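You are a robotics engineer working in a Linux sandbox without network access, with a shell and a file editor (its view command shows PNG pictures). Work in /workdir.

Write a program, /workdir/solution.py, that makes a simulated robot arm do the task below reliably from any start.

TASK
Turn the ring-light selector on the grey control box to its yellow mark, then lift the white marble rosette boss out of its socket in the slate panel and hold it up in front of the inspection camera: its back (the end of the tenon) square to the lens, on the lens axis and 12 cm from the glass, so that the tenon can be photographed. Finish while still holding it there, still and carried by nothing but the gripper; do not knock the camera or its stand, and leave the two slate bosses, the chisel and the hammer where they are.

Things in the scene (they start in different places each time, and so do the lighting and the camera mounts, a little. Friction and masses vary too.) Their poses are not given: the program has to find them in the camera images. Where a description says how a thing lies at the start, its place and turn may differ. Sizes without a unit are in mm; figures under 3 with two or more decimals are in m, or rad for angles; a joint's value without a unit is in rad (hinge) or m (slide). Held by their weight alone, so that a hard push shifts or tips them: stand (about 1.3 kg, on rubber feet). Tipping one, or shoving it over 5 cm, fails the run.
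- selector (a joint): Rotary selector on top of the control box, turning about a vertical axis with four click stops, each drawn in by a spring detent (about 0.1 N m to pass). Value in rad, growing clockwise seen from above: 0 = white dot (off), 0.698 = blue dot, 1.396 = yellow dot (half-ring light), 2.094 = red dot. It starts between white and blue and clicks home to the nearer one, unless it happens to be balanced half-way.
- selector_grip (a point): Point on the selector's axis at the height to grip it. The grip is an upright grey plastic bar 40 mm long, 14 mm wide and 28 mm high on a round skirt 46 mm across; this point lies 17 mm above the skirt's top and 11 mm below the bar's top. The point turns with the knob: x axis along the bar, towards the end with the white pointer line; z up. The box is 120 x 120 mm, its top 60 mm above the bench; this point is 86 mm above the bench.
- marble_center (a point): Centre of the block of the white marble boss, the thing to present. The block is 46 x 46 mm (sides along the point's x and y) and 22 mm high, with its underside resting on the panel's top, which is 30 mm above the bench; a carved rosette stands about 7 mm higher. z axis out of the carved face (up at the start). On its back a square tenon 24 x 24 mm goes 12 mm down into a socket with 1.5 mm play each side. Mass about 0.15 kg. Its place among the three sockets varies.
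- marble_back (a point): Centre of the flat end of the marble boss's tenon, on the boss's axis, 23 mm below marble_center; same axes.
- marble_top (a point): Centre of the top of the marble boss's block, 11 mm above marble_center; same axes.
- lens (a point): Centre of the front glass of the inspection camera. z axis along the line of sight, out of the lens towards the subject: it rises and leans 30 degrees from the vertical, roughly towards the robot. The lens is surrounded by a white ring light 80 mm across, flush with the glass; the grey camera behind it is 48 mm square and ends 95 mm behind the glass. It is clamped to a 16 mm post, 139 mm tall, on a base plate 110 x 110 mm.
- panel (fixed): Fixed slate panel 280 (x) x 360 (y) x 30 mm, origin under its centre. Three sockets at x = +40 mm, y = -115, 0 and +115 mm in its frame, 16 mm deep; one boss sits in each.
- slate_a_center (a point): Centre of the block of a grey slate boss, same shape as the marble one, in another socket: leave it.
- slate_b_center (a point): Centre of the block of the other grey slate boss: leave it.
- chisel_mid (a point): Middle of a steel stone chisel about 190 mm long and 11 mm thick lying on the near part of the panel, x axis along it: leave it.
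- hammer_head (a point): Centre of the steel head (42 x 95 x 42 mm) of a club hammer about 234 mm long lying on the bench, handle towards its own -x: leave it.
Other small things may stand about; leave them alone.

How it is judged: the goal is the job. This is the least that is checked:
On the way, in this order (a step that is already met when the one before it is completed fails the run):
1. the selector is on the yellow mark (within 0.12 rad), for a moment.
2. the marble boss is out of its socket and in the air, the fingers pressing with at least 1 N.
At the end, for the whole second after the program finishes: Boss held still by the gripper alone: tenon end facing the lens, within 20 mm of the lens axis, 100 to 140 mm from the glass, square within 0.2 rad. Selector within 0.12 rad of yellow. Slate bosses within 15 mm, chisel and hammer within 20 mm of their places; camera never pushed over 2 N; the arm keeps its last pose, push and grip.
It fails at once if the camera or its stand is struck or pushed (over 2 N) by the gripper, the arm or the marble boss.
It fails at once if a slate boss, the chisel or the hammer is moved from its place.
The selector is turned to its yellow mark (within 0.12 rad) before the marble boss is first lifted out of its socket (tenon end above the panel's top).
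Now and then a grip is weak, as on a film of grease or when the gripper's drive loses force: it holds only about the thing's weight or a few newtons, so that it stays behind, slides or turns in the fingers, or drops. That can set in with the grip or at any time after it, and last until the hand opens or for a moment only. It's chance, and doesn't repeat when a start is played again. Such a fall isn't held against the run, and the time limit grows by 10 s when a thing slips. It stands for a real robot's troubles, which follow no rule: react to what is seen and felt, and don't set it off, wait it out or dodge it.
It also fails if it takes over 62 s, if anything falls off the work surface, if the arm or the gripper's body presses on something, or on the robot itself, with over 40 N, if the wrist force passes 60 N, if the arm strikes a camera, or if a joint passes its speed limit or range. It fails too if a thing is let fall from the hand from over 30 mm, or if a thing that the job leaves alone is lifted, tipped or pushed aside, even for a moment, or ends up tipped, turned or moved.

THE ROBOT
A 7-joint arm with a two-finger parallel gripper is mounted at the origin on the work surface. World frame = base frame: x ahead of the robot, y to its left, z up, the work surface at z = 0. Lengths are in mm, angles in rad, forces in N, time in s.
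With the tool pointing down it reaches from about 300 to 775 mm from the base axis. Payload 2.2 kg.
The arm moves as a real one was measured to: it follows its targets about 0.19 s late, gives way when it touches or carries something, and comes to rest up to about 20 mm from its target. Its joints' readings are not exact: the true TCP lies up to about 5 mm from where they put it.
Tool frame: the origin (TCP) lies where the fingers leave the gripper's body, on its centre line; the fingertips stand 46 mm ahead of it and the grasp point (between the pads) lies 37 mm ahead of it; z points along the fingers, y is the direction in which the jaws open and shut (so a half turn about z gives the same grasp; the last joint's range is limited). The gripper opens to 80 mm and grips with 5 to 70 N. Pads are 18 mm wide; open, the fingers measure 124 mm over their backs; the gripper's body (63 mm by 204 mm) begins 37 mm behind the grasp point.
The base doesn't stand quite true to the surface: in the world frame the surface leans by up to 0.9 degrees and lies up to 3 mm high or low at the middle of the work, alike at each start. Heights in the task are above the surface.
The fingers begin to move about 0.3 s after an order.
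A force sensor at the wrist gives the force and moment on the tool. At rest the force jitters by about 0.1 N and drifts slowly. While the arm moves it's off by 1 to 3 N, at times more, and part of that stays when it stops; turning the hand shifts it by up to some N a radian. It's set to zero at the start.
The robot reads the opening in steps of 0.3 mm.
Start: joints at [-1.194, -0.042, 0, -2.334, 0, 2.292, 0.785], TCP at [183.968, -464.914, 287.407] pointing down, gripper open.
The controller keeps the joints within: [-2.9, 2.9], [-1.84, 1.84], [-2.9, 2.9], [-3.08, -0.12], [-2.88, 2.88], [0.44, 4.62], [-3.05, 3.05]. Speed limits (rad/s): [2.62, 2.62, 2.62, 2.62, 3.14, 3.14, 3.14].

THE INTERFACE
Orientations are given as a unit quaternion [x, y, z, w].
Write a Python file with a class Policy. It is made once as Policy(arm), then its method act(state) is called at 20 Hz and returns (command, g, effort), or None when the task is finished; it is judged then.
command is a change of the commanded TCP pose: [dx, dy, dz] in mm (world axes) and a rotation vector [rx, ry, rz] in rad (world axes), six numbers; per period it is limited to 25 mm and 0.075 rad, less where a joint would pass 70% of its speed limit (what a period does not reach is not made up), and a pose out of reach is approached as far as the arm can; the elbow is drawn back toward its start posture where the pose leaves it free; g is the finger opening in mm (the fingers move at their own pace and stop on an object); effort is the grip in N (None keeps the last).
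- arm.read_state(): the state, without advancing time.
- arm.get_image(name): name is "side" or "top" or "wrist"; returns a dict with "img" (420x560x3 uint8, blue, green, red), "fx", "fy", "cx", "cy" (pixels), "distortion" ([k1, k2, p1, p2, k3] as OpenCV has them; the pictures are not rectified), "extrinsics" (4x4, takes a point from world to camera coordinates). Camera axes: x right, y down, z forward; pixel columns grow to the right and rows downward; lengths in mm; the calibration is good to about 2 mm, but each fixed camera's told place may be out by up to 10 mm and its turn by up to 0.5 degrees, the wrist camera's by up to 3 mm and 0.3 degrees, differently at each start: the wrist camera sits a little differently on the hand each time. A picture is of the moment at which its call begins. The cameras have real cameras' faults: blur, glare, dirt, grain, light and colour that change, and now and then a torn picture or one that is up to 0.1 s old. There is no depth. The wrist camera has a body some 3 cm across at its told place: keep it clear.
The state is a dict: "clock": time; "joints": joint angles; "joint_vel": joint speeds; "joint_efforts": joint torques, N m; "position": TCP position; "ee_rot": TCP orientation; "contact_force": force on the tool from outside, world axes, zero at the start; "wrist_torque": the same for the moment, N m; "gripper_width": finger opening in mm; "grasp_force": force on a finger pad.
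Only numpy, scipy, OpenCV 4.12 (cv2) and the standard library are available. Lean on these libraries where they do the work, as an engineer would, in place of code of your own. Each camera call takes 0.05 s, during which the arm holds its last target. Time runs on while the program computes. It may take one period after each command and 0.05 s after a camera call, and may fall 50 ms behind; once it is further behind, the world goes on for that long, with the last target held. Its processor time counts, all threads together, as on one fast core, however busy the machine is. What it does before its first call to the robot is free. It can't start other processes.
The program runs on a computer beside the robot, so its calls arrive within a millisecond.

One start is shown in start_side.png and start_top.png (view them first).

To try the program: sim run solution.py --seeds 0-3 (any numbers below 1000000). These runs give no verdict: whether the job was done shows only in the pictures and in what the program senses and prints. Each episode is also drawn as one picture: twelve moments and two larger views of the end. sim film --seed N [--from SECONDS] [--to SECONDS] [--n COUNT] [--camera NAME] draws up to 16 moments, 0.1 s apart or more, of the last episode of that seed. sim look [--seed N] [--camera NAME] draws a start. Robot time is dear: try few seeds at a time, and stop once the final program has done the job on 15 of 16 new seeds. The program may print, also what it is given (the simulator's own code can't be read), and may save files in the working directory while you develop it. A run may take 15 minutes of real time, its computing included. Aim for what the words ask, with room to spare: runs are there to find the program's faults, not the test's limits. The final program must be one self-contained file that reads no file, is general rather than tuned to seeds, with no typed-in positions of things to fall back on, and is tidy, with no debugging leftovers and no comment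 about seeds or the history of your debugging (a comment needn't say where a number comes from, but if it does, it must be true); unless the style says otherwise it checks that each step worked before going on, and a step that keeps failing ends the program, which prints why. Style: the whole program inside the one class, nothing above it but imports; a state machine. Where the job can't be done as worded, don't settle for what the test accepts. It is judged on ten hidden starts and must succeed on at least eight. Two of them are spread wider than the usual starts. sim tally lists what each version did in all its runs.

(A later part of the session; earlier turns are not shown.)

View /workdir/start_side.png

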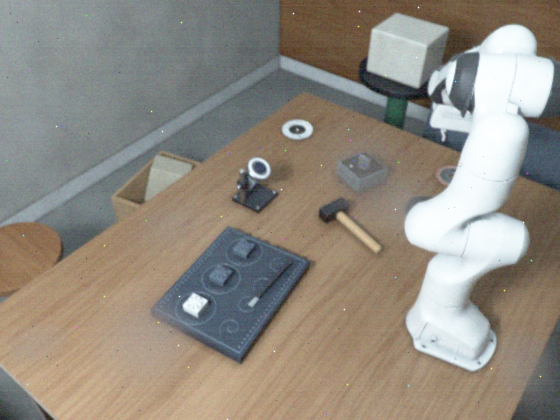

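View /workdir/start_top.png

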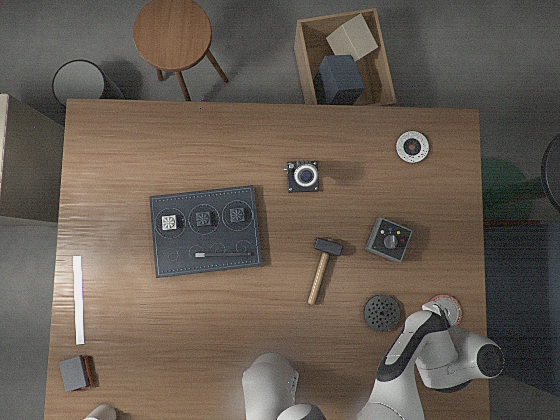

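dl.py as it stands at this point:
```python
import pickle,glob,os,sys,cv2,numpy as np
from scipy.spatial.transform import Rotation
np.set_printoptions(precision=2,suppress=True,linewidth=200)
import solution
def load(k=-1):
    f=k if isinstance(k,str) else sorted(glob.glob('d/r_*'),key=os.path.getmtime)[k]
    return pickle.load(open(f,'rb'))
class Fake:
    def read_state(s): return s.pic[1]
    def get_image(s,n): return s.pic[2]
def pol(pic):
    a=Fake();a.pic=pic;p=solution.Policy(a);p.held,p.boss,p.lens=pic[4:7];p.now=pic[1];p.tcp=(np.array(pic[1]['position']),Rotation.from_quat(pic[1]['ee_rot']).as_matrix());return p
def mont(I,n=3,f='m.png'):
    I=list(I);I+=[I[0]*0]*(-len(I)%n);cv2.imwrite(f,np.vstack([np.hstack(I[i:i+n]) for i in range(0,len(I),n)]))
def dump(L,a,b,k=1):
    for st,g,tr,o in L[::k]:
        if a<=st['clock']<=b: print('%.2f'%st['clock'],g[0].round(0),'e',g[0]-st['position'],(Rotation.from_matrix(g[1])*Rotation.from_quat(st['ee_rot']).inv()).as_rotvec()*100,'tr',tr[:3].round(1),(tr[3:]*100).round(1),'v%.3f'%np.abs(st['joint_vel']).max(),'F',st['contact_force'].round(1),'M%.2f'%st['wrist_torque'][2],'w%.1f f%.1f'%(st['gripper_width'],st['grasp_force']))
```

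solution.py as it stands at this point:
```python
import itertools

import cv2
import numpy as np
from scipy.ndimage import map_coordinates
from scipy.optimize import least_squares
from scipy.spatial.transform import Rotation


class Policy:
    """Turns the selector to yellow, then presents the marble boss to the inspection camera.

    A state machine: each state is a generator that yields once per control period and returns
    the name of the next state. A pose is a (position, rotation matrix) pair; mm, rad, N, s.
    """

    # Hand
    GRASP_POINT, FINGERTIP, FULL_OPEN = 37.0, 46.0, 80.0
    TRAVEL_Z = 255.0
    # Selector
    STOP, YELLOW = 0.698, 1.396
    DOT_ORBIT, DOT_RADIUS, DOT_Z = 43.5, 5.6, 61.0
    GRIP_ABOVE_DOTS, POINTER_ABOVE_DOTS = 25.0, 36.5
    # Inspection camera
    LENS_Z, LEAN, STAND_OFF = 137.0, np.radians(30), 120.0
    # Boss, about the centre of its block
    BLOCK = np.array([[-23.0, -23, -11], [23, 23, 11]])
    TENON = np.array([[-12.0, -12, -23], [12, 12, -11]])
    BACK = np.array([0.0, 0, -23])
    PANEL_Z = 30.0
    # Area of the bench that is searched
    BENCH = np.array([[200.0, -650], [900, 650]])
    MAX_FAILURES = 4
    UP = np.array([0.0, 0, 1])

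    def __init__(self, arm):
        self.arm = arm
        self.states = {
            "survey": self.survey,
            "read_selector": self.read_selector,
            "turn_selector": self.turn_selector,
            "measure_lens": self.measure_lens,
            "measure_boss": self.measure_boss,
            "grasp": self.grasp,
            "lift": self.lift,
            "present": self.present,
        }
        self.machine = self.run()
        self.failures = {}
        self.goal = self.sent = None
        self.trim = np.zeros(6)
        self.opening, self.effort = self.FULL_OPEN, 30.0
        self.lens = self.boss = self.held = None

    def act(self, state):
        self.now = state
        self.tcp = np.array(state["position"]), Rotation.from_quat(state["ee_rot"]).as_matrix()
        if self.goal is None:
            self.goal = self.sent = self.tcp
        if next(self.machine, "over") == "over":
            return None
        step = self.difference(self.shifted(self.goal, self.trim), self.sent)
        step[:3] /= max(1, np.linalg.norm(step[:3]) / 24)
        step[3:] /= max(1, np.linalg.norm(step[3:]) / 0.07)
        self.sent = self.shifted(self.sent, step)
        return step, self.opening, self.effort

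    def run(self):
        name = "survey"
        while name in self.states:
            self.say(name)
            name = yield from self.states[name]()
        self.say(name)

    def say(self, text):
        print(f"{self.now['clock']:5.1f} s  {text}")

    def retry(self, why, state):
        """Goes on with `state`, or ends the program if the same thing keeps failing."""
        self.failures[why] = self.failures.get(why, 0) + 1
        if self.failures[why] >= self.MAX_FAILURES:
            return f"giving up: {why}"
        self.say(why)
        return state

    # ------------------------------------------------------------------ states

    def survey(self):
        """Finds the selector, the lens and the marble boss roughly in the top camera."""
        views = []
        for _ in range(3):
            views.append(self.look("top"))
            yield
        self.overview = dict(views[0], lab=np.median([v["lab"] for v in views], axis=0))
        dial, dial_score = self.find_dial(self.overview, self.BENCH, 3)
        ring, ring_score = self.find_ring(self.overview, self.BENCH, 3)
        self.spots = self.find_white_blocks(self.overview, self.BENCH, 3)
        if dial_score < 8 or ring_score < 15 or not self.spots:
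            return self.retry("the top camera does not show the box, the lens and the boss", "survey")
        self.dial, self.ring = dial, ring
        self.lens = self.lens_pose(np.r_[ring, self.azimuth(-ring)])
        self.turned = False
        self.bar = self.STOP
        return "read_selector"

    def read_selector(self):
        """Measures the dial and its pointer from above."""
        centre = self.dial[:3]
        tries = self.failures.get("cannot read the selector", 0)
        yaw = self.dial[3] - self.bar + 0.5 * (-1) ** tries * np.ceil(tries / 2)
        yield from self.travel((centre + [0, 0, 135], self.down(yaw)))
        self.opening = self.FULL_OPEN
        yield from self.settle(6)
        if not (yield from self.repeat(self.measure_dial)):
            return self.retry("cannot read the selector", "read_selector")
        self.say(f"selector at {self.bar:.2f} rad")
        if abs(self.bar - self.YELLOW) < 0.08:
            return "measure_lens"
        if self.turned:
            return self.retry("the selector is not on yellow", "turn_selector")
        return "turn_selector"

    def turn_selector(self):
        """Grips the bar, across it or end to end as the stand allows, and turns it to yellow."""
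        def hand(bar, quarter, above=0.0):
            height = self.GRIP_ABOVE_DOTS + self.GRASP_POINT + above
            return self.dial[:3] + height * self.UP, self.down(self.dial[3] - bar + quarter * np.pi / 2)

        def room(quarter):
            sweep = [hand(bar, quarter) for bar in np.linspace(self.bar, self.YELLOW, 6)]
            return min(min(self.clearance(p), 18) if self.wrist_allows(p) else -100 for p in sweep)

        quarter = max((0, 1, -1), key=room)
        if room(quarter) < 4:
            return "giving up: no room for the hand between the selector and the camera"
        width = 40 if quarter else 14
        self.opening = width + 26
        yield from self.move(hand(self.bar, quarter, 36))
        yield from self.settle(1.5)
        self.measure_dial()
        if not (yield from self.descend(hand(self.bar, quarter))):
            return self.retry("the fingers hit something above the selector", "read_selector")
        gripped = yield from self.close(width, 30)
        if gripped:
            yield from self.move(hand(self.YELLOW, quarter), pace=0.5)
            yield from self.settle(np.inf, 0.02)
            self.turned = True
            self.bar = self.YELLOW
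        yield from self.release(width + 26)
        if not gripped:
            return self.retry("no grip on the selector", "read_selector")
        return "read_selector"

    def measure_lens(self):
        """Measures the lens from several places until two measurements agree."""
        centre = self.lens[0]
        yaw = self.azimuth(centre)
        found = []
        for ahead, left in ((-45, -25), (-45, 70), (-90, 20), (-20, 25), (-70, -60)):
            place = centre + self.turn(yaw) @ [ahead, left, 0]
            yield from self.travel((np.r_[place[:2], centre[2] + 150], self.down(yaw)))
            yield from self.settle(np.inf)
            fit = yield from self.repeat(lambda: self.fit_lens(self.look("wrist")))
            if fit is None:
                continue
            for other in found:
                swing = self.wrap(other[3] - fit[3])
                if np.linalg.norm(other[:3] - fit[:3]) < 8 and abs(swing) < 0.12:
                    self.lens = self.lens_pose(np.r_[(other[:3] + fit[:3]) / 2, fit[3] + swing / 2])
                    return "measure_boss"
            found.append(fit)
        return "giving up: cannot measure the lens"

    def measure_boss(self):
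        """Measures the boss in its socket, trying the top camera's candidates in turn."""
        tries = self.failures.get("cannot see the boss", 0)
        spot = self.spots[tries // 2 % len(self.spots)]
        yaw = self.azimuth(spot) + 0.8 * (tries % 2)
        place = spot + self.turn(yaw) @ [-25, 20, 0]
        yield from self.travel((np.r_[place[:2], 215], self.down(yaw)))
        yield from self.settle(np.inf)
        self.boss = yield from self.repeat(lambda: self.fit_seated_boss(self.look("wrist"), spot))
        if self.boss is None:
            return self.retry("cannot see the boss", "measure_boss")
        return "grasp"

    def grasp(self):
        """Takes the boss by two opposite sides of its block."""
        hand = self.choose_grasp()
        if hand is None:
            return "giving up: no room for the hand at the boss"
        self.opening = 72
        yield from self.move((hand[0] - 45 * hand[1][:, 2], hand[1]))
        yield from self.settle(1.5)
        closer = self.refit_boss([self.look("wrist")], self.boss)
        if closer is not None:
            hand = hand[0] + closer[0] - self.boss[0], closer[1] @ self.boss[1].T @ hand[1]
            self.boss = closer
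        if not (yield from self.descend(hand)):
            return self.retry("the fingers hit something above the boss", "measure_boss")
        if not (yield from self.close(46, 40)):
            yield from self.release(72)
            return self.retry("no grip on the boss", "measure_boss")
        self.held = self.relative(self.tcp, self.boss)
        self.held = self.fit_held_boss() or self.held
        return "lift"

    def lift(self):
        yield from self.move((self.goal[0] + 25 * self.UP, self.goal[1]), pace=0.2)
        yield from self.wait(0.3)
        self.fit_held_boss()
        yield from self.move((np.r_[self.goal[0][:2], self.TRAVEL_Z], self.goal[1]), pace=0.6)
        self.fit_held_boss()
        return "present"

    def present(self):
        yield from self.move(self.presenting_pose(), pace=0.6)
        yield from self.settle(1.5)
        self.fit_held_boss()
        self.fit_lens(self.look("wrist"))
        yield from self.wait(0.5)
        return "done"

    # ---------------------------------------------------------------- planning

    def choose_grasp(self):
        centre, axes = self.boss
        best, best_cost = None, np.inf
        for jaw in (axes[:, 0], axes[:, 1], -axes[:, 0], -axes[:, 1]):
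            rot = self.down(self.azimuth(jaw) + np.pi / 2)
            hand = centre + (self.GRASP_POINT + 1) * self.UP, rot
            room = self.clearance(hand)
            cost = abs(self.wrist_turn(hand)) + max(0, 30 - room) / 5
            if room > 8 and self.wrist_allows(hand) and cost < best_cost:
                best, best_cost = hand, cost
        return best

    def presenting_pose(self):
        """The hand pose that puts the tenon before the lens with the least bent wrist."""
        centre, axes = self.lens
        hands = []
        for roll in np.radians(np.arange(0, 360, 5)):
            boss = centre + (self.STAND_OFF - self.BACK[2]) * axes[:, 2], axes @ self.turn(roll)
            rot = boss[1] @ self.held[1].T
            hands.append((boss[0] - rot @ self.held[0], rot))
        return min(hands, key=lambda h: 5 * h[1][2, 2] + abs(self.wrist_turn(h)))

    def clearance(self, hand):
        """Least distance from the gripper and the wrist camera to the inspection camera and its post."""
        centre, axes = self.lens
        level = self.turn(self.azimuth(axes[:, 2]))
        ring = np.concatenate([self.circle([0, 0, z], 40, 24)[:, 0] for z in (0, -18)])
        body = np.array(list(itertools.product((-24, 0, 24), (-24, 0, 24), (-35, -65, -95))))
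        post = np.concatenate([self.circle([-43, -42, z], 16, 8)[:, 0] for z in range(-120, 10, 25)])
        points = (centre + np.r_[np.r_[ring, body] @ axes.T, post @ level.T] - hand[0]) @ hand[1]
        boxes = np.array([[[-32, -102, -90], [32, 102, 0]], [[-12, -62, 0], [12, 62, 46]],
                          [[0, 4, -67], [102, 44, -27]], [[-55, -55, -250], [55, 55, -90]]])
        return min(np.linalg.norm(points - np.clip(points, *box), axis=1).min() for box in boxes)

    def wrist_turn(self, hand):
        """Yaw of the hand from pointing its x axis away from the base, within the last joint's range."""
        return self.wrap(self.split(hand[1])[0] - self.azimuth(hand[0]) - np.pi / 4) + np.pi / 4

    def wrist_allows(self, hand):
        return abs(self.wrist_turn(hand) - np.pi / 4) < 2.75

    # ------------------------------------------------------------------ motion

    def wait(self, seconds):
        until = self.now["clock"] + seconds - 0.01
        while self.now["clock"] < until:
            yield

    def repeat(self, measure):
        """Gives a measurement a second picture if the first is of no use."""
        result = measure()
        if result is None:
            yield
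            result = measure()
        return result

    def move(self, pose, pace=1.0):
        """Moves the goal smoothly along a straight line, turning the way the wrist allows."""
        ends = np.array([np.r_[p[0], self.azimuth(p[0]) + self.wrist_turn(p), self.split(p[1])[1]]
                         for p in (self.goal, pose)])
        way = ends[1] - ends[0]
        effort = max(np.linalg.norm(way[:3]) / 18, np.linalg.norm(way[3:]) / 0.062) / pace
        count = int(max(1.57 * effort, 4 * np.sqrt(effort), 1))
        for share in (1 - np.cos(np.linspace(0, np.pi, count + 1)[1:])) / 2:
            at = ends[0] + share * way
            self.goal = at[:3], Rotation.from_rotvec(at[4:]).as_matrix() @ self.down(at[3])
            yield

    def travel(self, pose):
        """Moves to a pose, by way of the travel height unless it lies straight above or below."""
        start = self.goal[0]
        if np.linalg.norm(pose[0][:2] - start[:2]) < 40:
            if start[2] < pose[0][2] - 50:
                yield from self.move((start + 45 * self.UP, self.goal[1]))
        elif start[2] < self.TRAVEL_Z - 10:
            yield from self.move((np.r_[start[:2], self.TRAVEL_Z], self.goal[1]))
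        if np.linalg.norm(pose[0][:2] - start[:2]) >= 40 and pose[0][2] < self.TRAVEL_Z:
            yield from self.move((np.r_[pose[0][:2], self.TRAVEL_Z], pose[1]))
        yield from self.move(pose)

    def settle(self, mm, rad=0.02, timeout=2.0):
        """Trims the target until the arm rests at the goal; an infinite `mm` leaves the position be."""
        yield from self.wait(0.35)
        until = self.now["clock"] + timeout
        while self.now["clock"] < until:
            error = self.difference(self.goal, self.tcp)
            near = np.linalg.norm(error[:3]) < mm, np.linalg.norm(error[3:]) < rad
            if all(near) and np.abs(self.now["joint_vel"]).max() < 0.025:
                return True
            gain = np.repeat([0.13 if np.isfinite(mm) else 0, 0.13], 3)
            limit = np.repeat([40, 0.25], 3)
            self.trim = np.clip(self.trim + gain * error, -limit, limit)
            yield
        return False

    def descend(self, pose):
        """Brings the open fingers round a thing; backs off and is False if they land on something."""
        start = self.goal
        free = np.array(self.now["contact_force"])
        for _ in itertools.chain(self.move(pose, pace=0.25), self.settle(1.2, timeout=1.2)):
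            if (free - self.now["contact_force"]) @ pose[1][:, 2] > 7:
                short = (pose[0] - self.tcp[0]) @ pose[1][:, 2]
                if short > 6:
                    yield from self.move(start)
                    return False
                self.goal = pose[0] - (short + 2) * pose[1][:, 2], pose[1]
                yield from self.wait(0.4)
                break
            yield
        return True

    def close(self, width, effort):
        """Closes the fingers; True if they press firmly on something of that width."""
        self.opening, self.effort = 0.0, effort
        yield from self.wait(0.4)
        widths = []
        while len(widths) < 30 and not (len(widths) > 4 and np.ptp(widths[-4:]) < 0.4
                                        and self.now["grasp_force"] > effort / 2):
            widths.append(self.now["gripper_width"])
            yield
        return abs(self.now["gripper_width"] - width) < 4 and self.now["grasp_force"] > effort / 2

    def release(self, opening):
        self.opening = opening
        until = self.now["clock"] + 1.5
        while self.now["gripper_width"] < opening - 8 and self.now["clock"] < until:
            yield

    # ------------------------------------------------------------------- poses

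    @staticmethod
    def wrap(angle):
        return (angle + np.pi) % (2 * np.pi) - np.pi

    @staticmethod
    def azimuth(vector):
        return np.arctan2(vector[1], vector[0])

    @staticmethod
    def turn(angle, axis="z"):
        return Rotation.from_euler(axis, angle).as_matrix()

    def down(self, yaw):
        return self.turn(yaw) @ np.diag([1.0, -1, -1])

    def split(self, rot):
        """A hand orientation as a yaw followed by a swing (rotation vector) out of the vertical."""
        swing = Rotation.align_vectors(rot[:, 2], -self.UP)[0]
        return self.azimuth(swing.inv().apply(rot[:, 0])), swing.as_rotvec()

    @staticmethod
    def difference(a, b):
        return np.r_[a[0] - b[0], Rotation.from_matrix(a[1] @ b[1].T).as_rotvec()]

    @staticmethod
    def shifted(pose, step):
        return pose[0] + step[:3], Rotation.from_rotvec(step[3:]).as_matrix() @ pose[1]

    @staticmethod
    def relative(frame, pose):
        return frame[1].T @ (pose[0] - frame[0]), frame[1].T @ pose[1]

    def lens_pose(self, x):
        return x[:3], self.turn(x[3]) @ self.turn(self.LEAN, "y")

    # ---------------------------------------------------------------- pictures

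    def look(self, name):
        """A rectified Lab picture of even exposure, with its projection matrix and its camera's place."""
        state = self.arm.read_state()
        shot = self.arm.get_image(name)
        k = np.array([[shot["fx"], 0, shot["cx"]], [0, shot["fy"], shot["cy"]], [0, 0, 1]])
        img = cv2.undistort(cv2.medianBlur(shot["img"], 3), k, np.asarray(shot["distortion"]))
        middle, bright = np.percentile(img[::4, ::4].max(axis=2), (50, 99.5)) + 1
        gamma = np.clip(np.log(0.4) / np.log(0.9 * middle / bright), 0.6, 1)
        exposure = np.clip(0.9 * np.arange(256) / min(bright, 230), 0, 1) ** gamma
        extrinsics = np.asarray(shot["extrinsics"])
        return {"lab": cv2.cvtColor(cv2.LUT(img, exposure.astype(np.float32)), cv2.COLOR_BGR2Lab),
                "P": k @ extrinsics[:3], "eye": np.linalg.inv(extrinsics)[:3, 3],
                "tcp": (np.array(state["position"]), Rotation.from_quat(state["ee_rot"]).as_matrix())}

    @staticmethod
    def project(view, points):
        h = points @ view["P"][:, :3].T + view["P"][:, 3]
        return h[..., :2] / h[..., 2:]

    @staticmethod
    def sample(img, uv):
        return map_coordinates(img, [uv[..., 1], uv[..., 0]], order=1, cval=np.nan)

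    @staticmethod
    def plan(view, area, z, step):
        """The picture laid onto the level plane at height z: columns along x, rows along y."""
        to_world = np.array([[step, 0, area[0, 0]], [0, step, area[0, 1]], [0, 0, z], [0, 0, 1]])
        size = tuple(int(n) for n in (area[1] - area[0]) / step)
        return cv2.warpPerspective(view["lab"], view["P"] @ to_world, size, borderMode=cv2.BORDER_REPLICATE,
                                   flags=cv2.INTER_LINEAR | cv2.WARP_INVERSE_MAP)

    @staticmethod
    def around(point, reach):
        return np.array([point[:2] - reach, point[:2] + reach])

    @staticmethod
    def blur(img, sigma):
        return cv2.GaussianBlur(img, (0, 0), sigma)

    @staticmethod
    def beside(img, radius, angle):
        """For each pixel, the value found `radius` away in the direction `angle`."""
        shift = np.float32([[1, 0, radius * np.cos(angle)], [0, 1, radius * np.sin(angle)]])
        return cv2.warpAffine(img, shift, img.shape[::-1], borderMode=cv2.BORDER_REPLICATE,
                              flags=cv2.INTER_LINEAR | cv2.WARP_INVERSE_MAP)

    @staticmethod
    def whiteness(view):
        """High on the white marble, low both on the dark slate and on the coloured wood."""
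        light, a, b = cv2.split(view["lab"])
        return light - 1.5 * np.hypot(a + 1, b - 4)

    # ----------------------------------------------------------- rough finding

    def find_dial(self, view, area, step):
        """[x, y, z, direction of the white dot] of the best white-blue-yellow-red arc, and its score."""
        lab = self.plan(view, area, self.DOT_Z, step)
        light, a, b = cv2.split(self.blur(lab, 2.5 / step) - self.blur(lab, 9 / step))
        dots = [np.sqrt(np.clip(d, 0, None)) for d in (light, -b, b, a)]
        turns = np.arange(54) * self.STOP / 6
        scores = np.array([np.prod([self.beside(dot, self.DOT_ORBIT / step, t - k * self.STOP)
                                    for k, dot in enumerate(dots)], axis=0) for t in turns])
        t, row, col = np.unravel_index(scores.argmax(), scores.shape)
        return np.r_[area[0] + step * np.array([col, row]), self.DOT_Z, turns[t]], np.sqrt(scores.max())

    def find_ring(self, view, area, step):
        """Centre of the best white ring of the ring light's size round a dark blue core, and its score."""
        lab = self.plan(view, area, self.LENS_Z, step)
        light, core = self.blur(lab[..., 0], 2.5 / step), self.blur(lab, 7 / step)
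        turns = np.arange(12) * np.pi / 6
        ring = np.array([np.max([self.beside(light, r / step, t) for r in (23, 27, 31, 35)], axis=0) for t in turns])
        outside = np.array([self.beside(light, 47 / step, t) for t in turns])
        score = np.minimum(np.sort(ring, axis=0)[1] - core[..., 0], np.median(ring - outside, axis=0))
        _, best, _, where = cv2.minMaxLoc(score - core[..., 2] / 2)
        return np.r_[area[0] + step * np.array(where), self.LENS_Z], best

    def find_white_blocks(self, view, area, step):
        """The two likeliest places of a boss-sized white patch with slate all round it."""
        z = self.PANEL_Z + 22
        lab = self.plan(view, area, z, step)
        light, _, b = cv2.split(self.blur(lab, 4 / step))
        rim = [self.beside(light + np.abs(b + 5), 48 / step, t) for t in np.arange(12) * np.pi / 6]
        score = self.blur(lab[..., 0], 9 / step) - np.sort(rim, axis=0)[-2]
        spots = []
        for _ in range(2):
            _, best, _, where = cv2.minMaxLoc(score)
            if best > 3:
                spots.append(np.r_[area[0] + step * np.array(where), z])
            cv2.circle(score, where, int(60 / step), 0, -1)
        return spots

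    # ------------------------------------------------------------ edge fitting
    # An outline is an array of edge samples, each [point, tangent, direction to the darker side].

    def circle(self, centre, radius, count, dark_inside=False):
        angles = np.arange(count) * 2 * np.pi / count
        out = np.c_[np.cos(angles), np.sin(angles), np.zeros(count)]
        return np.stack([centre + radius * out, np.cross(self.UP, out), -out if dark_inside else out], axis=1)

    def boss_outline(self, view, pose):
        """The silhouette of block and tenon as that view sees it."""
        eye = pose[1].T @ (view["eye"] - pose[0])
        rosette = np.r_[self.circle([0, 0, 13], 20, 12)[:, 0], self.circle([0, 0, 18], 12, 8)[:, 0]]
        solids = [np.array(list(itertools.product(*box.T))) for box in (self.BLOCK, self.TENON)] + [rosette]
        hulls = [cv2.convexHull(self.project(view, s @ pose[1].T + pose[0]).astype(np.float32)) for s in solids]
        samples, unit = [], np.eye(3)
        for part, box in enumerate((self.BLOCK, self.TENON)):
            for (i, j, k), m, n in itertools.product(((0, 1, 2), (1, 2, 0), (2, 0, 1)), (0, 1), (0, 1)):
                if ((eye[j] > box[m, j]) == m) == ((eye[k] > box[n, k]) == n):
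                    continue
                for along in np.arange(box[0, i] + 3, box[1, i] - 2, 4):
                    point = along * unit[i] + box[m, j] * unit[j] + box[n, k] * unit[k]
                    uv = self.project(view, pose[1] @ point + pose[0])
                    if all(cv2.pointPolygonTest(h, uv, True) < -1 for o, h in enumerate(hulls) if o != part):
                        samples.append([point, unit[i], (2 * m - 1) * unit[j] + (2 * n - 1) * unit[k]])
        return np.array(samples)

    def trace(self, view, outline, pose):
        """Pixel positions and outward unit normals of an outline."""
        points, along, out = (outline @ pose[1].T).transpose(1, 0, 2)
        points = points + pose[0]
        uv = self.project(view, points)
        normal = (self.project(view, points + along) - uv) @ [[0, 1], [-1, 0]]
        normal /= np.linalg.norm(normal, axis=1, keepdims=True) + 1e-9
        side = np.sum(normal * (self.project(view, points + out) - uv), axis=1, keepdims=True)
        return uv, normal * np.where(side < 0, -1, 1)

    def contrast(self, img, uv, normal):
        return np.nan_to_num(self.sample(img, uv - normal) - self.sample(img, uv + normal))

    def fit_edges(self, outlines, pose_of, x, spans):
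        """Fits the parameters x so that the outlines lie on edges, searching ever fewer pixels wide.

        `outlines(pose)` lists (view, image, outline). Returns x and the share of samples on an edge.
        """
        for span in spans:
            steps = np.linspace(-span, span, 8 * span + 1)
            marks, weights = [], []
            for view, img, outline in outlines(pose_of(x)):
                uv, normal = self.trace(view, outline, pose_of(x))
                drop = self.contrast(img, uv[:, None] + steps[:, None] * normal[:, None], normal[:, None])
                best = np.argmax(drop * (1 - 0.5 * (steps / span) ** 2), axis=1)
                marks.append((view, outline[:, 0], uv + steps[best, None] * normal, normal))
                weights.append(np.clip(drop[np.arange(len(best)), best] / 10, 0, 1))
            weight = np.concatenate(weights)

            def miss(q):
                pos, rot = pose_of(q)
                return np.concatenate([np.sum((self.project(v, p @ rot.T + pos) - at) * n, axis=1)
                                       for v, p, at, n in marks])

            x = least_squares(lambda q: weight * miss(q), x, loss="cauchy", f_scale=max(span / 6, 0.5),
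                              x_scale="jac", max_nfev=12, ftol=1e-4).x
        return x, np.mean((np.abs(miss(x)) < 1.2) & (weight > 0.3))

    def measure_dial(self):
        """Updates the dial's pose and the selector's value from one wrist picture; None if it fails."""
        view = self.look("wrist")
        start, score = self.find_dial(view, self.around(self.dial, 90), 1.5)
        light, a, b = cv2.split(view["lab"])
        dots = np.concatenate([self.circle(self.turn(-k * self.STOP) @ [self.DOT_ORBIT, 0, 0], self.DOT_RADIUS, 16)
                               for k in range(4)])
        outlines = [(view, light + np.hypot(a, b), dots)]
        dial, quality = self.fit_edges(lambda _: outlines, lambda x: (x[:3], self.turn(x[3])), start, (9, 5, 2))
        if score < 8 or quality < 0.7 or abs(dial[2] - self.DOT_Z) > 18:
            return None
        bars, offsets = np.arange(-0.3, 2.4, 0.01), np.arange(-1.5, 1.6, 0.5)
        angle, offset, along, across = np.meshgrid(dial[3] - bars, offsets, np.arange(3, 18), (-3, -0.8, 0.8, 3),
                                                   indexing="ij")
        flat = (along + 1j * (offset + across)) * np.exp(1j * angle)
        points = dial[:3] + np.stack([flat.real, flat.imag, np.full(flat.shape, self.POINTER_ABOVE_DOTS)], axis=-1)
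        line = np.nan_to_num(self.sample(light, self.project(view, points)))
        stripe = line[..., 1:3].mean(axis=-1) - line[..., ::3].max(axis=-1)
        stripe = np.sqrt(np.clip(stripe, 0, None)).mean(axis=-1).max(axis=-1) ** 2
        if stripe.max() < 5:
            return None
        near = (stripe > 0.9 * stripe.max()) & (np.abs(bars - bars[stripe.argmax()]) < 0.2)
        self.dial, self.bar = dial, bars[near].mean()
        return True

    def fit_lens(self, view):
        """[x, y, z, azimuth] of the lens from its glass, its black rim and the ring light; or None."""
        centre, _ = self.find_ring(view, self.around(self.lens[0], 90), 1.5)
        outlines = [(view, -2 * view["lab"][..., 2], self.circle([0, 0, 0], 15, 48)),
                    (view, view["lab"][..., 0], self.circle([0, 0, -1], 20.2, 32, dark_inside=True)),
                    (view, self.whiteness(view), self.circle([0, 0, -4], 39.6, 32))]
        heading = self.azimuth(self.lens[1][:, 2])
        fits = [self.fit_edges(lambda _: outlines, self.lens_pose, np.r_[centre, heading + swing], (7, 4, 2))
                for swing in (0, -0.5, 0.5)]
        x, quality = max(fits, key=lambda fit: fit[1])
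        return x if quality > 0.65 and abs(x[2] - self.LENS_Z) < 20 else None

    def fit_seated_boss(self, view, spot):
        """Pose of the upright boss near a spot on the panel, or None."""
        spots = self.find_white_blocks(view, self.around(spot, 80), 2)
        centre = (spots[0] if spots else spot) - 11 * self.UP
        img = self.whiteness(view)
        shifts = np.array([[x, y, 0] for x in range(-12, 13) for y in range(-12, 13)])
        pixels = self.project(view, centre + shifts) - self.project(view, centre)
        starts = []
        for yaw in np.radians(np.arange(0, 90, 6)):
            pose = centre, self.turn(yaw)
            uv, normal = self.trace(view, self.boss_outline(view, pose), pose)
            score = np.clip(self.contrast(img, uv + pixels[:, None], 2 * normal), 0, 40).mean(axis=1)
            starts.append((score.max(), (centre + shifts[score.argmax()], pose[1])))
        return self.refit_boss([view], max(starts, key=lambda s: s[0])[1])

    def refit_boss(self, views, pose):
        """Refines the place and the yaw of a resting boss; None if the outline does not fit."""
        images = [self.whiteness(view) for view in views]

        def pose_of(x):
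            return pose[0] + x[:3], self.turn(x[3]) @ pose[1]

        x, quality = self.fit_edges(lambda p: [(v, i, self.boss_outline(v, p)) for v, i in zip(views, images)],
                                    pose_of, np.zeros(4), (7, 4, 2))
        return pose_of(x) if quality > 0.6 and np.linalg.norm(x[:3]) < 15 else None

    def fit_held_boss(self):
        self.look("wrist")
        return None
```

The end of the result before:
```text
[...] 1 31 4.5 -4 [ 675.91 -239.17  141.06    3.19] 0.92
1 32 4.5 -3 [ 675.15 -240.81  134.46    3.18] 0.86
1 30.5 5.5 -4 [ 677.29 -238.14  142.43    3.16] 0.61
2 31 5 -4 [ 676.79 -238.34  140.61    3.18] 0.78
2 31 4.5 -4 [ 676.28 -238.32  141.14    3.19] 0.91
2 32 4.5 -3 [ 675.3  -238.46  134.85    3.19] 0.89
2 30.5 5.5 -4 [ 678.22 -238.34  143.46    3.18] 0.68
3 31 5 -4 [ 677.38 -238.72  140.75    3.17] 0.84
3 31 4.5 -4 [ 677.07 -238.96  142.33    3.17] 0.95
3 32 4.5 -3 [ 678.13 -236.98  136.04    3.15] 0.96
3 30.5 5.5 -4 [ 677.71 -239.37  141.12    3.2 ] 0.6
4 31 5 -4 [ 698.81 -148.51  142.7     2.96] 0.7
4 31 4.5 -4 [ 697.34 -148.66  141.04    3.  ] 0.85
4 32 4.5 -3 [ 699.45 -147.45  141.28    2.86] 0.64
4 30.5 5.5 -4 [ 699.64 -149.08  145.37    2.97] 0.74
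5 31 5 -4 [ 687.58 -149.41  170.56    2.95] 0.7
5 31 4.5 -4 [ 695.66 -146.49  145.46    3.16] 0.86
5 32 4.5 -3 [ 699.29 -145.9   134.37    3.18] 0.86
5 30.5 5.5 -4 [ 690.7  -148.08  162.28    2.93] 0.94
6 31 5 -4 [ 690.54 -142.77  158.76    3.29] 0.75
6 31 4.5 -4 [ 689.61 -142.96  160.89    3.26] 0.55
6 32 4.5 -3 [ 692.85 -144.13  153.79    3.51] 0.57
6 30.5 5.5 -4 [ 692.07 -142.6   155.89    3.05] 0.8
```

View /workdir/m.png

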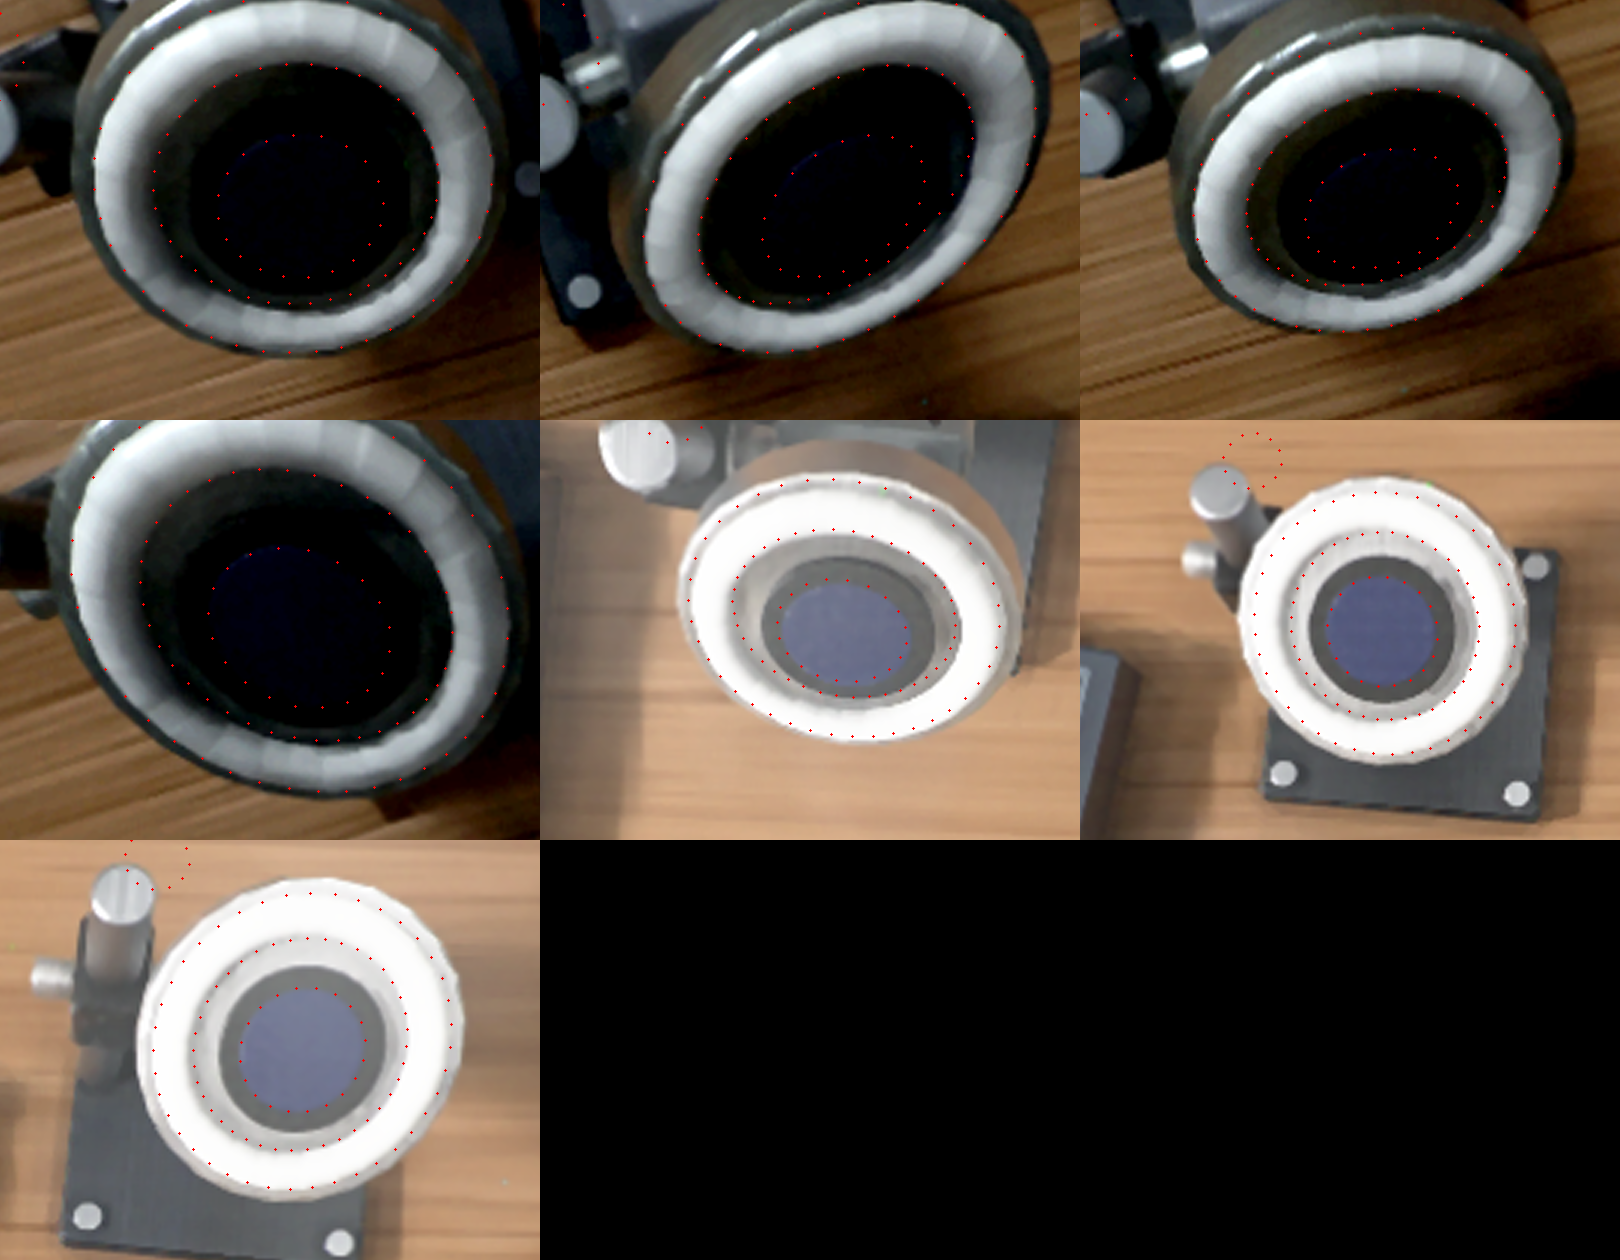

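```bash
cd /workdir; python3 - <<'E'
s=open('solution.py').read()
a=s.index('    def fit_lens(');b=s.index('    def fit_seated_boss')
s=s[:a]+'''    def fit_lens(self, view):
        """[x, y, z, azimuth] of the lens, or None.

        Where its metal housing shines, the glass, its black rim and the housing show best;
        where the housing is dark, the white tube of the ring light does.
        """
        centre, _ = self.find_ring(view, self.around(self.lens[0], 90), 1.5)
        light = view["lab"][..., 0]
        discs = [(view, -2 * view["lab"][..., 2], self.circle([0, 0, 0], 15, 48)),
                 (view, light, self.circle([0, 0, -1], 20.2, 32, dark_inside=True)),
                 (view, self.whiteness(view), self.circle([0, 0, -4], 39.6, 32))]

        def tube(pose):
            points, along, _ = self.circle([0, 0, -4], 31.6, 40).transpose(1, 0, 2)
            out = np.cross(along, pose[1].T @ (view["eye"] - pose[0]) - points)
            out /= np.linalg.norm(out, axis=1, keepdims=True)
            return [(view, light, np.stack([points + 4.4 * side, along, side], axis=1)) for side in (out, -out)]

        fits = []
        for swing, outlines in itertools.product((0, -0.5, 0.5), (lambda _: discs, tube)):
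            start = np.r_[centre, self.azimuth(self.lens[1][:, 2]) + swing]
            x, quality = self.fit_edges(outlines, self.lens_pose, start, (7, 4, 2))
            if quality > 0.65 and abs(x[2] - self.LENS_Z) < 15:
                fits.append((quality, x))
                if quality > 0.85:
                    break
        return max(fits, key=lambda fit: fit[0])[1] if fits else None

'''+s[b:]
s=s.replace("[-43, -42, z], 16","[-33, -52, z], 18")
s=s.replace("((-45, -25), (-45, 70), (-90, 20), (-20, 25), (-70, -60))","((-30, -20), (-30, 65), (-10, 20), (-50, 25), (-20, -50))").replace("centre[2] + 150","centre[2] + 165")
a=s.index('    def settle(');b=s.index('    def descend')
s=s[:a]+'''    def settle(self, mm=np.inf, rad=np.inf, timeout=1.6):
        """Waits for the arm to rest, trimming its target until it is within `mm` and `rad` of the goal."""
        yield from self.wait(0.3)
        gain = 0.15 * np.repeat(np.isfinite([mm, rad]), 3)
        limit = np.repeat([40, 0.25], 3)
        until = self.now["clock"] + timeout
        while self.now["clock"] < until:
            before = self.tcp
            yield
            error, speed = self.difference(self.goal, self.tcp), self.difference(self.tcp, before) / 0.05
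            if (np.linalg.norm(error[:3]) < mm and np.linalg.norm(error[3:]) < rad
                    and np.linalg.norm(speed[:3]) < 9 and np.linalg.norm(speed[3:]) < 0.04):
                return True
            self.trim = np.clip(self.trim + gain * error, -limit, limit)
        return False

'''+s[b:]
s=s.replace("self.settle(6)","self.settle()").replace("self.settle(np.inf)","self.settle()").replace("self.settle(np.inf, 0.02)","self.settle(rad=0.035)").replace("self.settle(1.5)","self.settle(2.2, 0.02)").replace("self.settle(1.2, timeout=1.2)","self.settle(1.8, 0.02, 0.8)")
open('solution.py','w').write(s)
E
cat solution.py devtail.py > dev.py; sim run dev.py --seeds 1-2;  python3 -c "
from dl import *
I=[]
for k in (-2,-1):
  L,P,M=load(k);I+=[(cv2.cvtColor(pol(p).look('w')['lab'],cv2.COLOR_Lab2BGR)*255).astype('u1') for p in P[-8:]]
mont(I,4)"
```

View /workdir/m.png

```text
seed 1: ran (27.99 s, 0.29 s of it while the program computed)
  peaks (forces smoothed over 0.04 s; joint_speed as a share of its limit): {'wrist_N': 11.63, 'joint_speed': 0.39}
  printed:
      0.0 s  survey
      0.4 s  read_selector
            settle 0.4 True [0. 0. 0. 0. 0. 0.] [-0.71  0.25  0.19 -2.24 -0.05  2.47 -0.15]
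            fit 3.44 [ 481.21 -291.16   64.41    1.18] 1.0
      3.4 s  selector at 0.71 rad
      3.4 s  turn_selector
            settle 1.05 True [ 5.77 -5.09  0.13 -0.02  0.    0.03] [-0.65  0.35  0.1  -2.18 -0.06  2.53 -0.2 ]
            fit 4.79 [ 481.18 -290.96   64.26    1.18] 1.0
            settle 0.45 True [ 5.67 -4.81  0.51 -0.02 -0.    0.03] [-0.61  0.43  0.06 -2.17 -0.06  2.6  -0.21]
            settle 1.1 True [ 5.67 -4.81  0.51 -0.   -0.01 -0.03] [-0.47  0.43 -0.07 -2.17  0.04  2.6   0.43]
     10.1 s  read_selector
            settle 0.4 True [ 5.67 -4.81  0.51 -0.   -0.01 -0.03] [-0.49  0.3  -0.06 -2.15  0.05  2.48  0.43]
            fit 11.04 [ 482.62 -288.94   63.57    1.18] 1.0
     11.0 s  selector at 1.39 rad
     11.0 s  measure_lens
            settle 0.45 True [ 5.67 -4.81  0.51 -0.   -0.01 -0.03] [-0.36  0.45  0.02 -1.62  0.01  2.11  0.76]
            fit 12.64 [ 682.07 -245.73  159.38    3.1 ] 0.41
            fit 12.64 [ 678.5  -237.33  141.95    2.96] 0.78
            fit 12.64 [ 682.33 -239.95  146.68    2.24] 0.36
            fit 12.64 [ 677.92 -237.08  126.54    2.48] 0.49
            fit 12.64 [ 683.22 -244.34  153.59    3.34] 0.35
            fit 12.64 [ 676.91 -238.01  140.2     3.21] 0.84
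            settle 0.6 True [ 5.67 -4.81  0.51 -0.   -0.01 -0.03] [-0.25  0.46  0.03 -1.61 -0.    2.1   0.9 ]
            fit 13.69 [ 685.75 -236.16  162.27    2.99] 0.37
            fit 13.69 [ 677.83 -236.79  143.37    3.09] 0.81
            fit 13.69 [ 684.69 -237.41  158.15    2.78] 0.33
            fit 13.69 [ 680.86 -236.75  134.38    2.1 ] 0.51
            fit 13.69 [ 680.57 -241.96  147.9     3.38] 0.33
            fit 13.69 [ 677.79 -238.97  144.02    3.3 ] 0.8
     13.7 s  measure_boss
            settle 0.4 True [ 5.67 -4.81  0.51 -0.   -0.01 -0.03] [-0.04  0.16  0.15 -2.3  -0.03  2.46  0.89]
            fit 15.49 [-0.48  0.48 -2.37 -0.04] 1.0
     15.5 s  grasp
            settle 1.55 True [-2.47 -1.52  9.5  -0.01  0.02  0.02] [-0.    0.42  0.05 -2.21 -0.05  2.63  0.8 ]
            fit 17.54 [-0.98  0.85  0.36 -0.  ] 1.0
            settle 1.1 False [ 8.15  1.84 -3.56  0.   -0.01  0.  ] [ 0.02  0.52  0.03 -2.2  -0.05  2.72  0.8 ]
     20.2 s  lift
     22.2 s  present
            settle 1.9 False [-1.91 -0.32  8.46 -0.01 -0.01  0.01] [-0.44  0.22  0.07 -2.11  0.53  2.79  0.38]
            fit 26.19 [ 682.18 -231.61  125.59   -3.2 ] 0.4
            fit 26.19 [ 676.62 -237.46  152.67   -3.37] 0.94
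            fit 26.19 [ 678.74 -236.29  138.49   -3.01] 0.46
            fit 26.19 [ 676.63 -237.43  152.46   -3.37] 0.92
            fit 26.19 [ 673.52 -237.36  162.4    -2.71] 0.36
            fit 26.19 [ 671.73 -242.76  181.53   -3.54] 0.57
     26.7 s  done
    saved d/r_674_-215_22063.pkl
seed 2: ran (31.67 s, 0.28 s of it while the program computed)
  peaks (forces smoothed over 0.04 s; joint_speed as a share of its limit): {'wrist_N': 16.52, 'joint_speed': 0.39}
  printed:
      0.0 s  survey
      0.4 s  read_selector
            settle 0.55 True [0. 0. 0. 0. 0. 0.] [-0.78  0.61  0.16 -1.66 -0.11  2.25 -0.59]
            fit 3.98 [ 537.31 -414.47   64.98    1.49] 1.0
      4.0 s  selector at 0.69 rad
      4.0 s  turn_selector
            settle 1.75 True [-3.76  3.43  7.86 -0.   -0.01  0.02] [-0.72  0.64  0.07 -1.68 -0.06  2.32 -0.63]
            fit 6.03 [ 537.66 -414.22   65.37    1.49] 1.0
            settle 1.1 False [ 7.16 -4.74 -1.04 -0.01 -0.01  0.02] [-0.69  0.69  0.04 -1.7  -0.04  2.39 -0.65]
            settle 1.05 True [ 7.16 -4.74 -1.04 -0.02 -0.02 -0.03] [-0.59  0.7  -0.07 -1.68  0.07  2.38  0.  ]
     12.0 s  read_selector
            settle 0.35 True [ 7.16 -4.74 -1.04 -0.02 -0.02 -0.03] [-0.6   0.6  -0.07 -1.67  0.05  2.32  0.02]
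            fit 12.82 [ 536.51 -411.89   64.13    1.49] 1.0
     12.8 s  selector at 1.39 rad
     12.8 s  measure_lens
            settle 0.5 True [ 7.16 -4.74 -1.04 -0.02 -0.02 -0.03] [-0.32  0.51 -0.02 -1.53  0.01  2.09  0.76]
            fit 14.62 [ 679.89 -223.61  138.29    2.64] 0.89
            settle 0.6 True [ 7.16 -4.74 -1.04 -0.02 -0.02 -0.03] [-0.22  0.52 -0.   -1.51 -0.01  2.08  0.9 ]
            fit 15.68 [ 678.93 -223.76  139.2     2.64] 0.89
     15.7 s  measure_boss
            settle 0.4 True [ 7.16 -4.74 -1.04 -0.02 -0.02 -0.03] [ 0.2   0.47  0.14 -1.83 -0.1   2.29  0.9 ]
            fit 17.98 [-1.52  0.18 -4.01 -0.01] 1.0
     18.0 s  grasp
            settle 1.7 True [-7.56  0.98  9.31  0.01  0.03  0.02] [ 0.25  0.64  0.04 -1.81 -0.04  2.45  1.01]
            fit 20.18 [-1.65  1.8  -0.82  0.  ] 0.91
     23.2 s  lift
     25.2 s  present
            settle 1.9 False [-1.09  0.55  6.77  0.   -0.01 -0.01] [-0.08  0.19 -0.23 -2.2  -0.24  2.9   1.04]
            fit 29.88 [ 681.35 -223.3   137.57    2.68] 1.0
     30.4 s  done
    saved d/r_692_-221_22058.pkl
seed 1 drawn, picture: /workdir/pics/film_5_1.png
seed 2 drawn, picture: /workdir/pics/film_5_2.png
2 run
```

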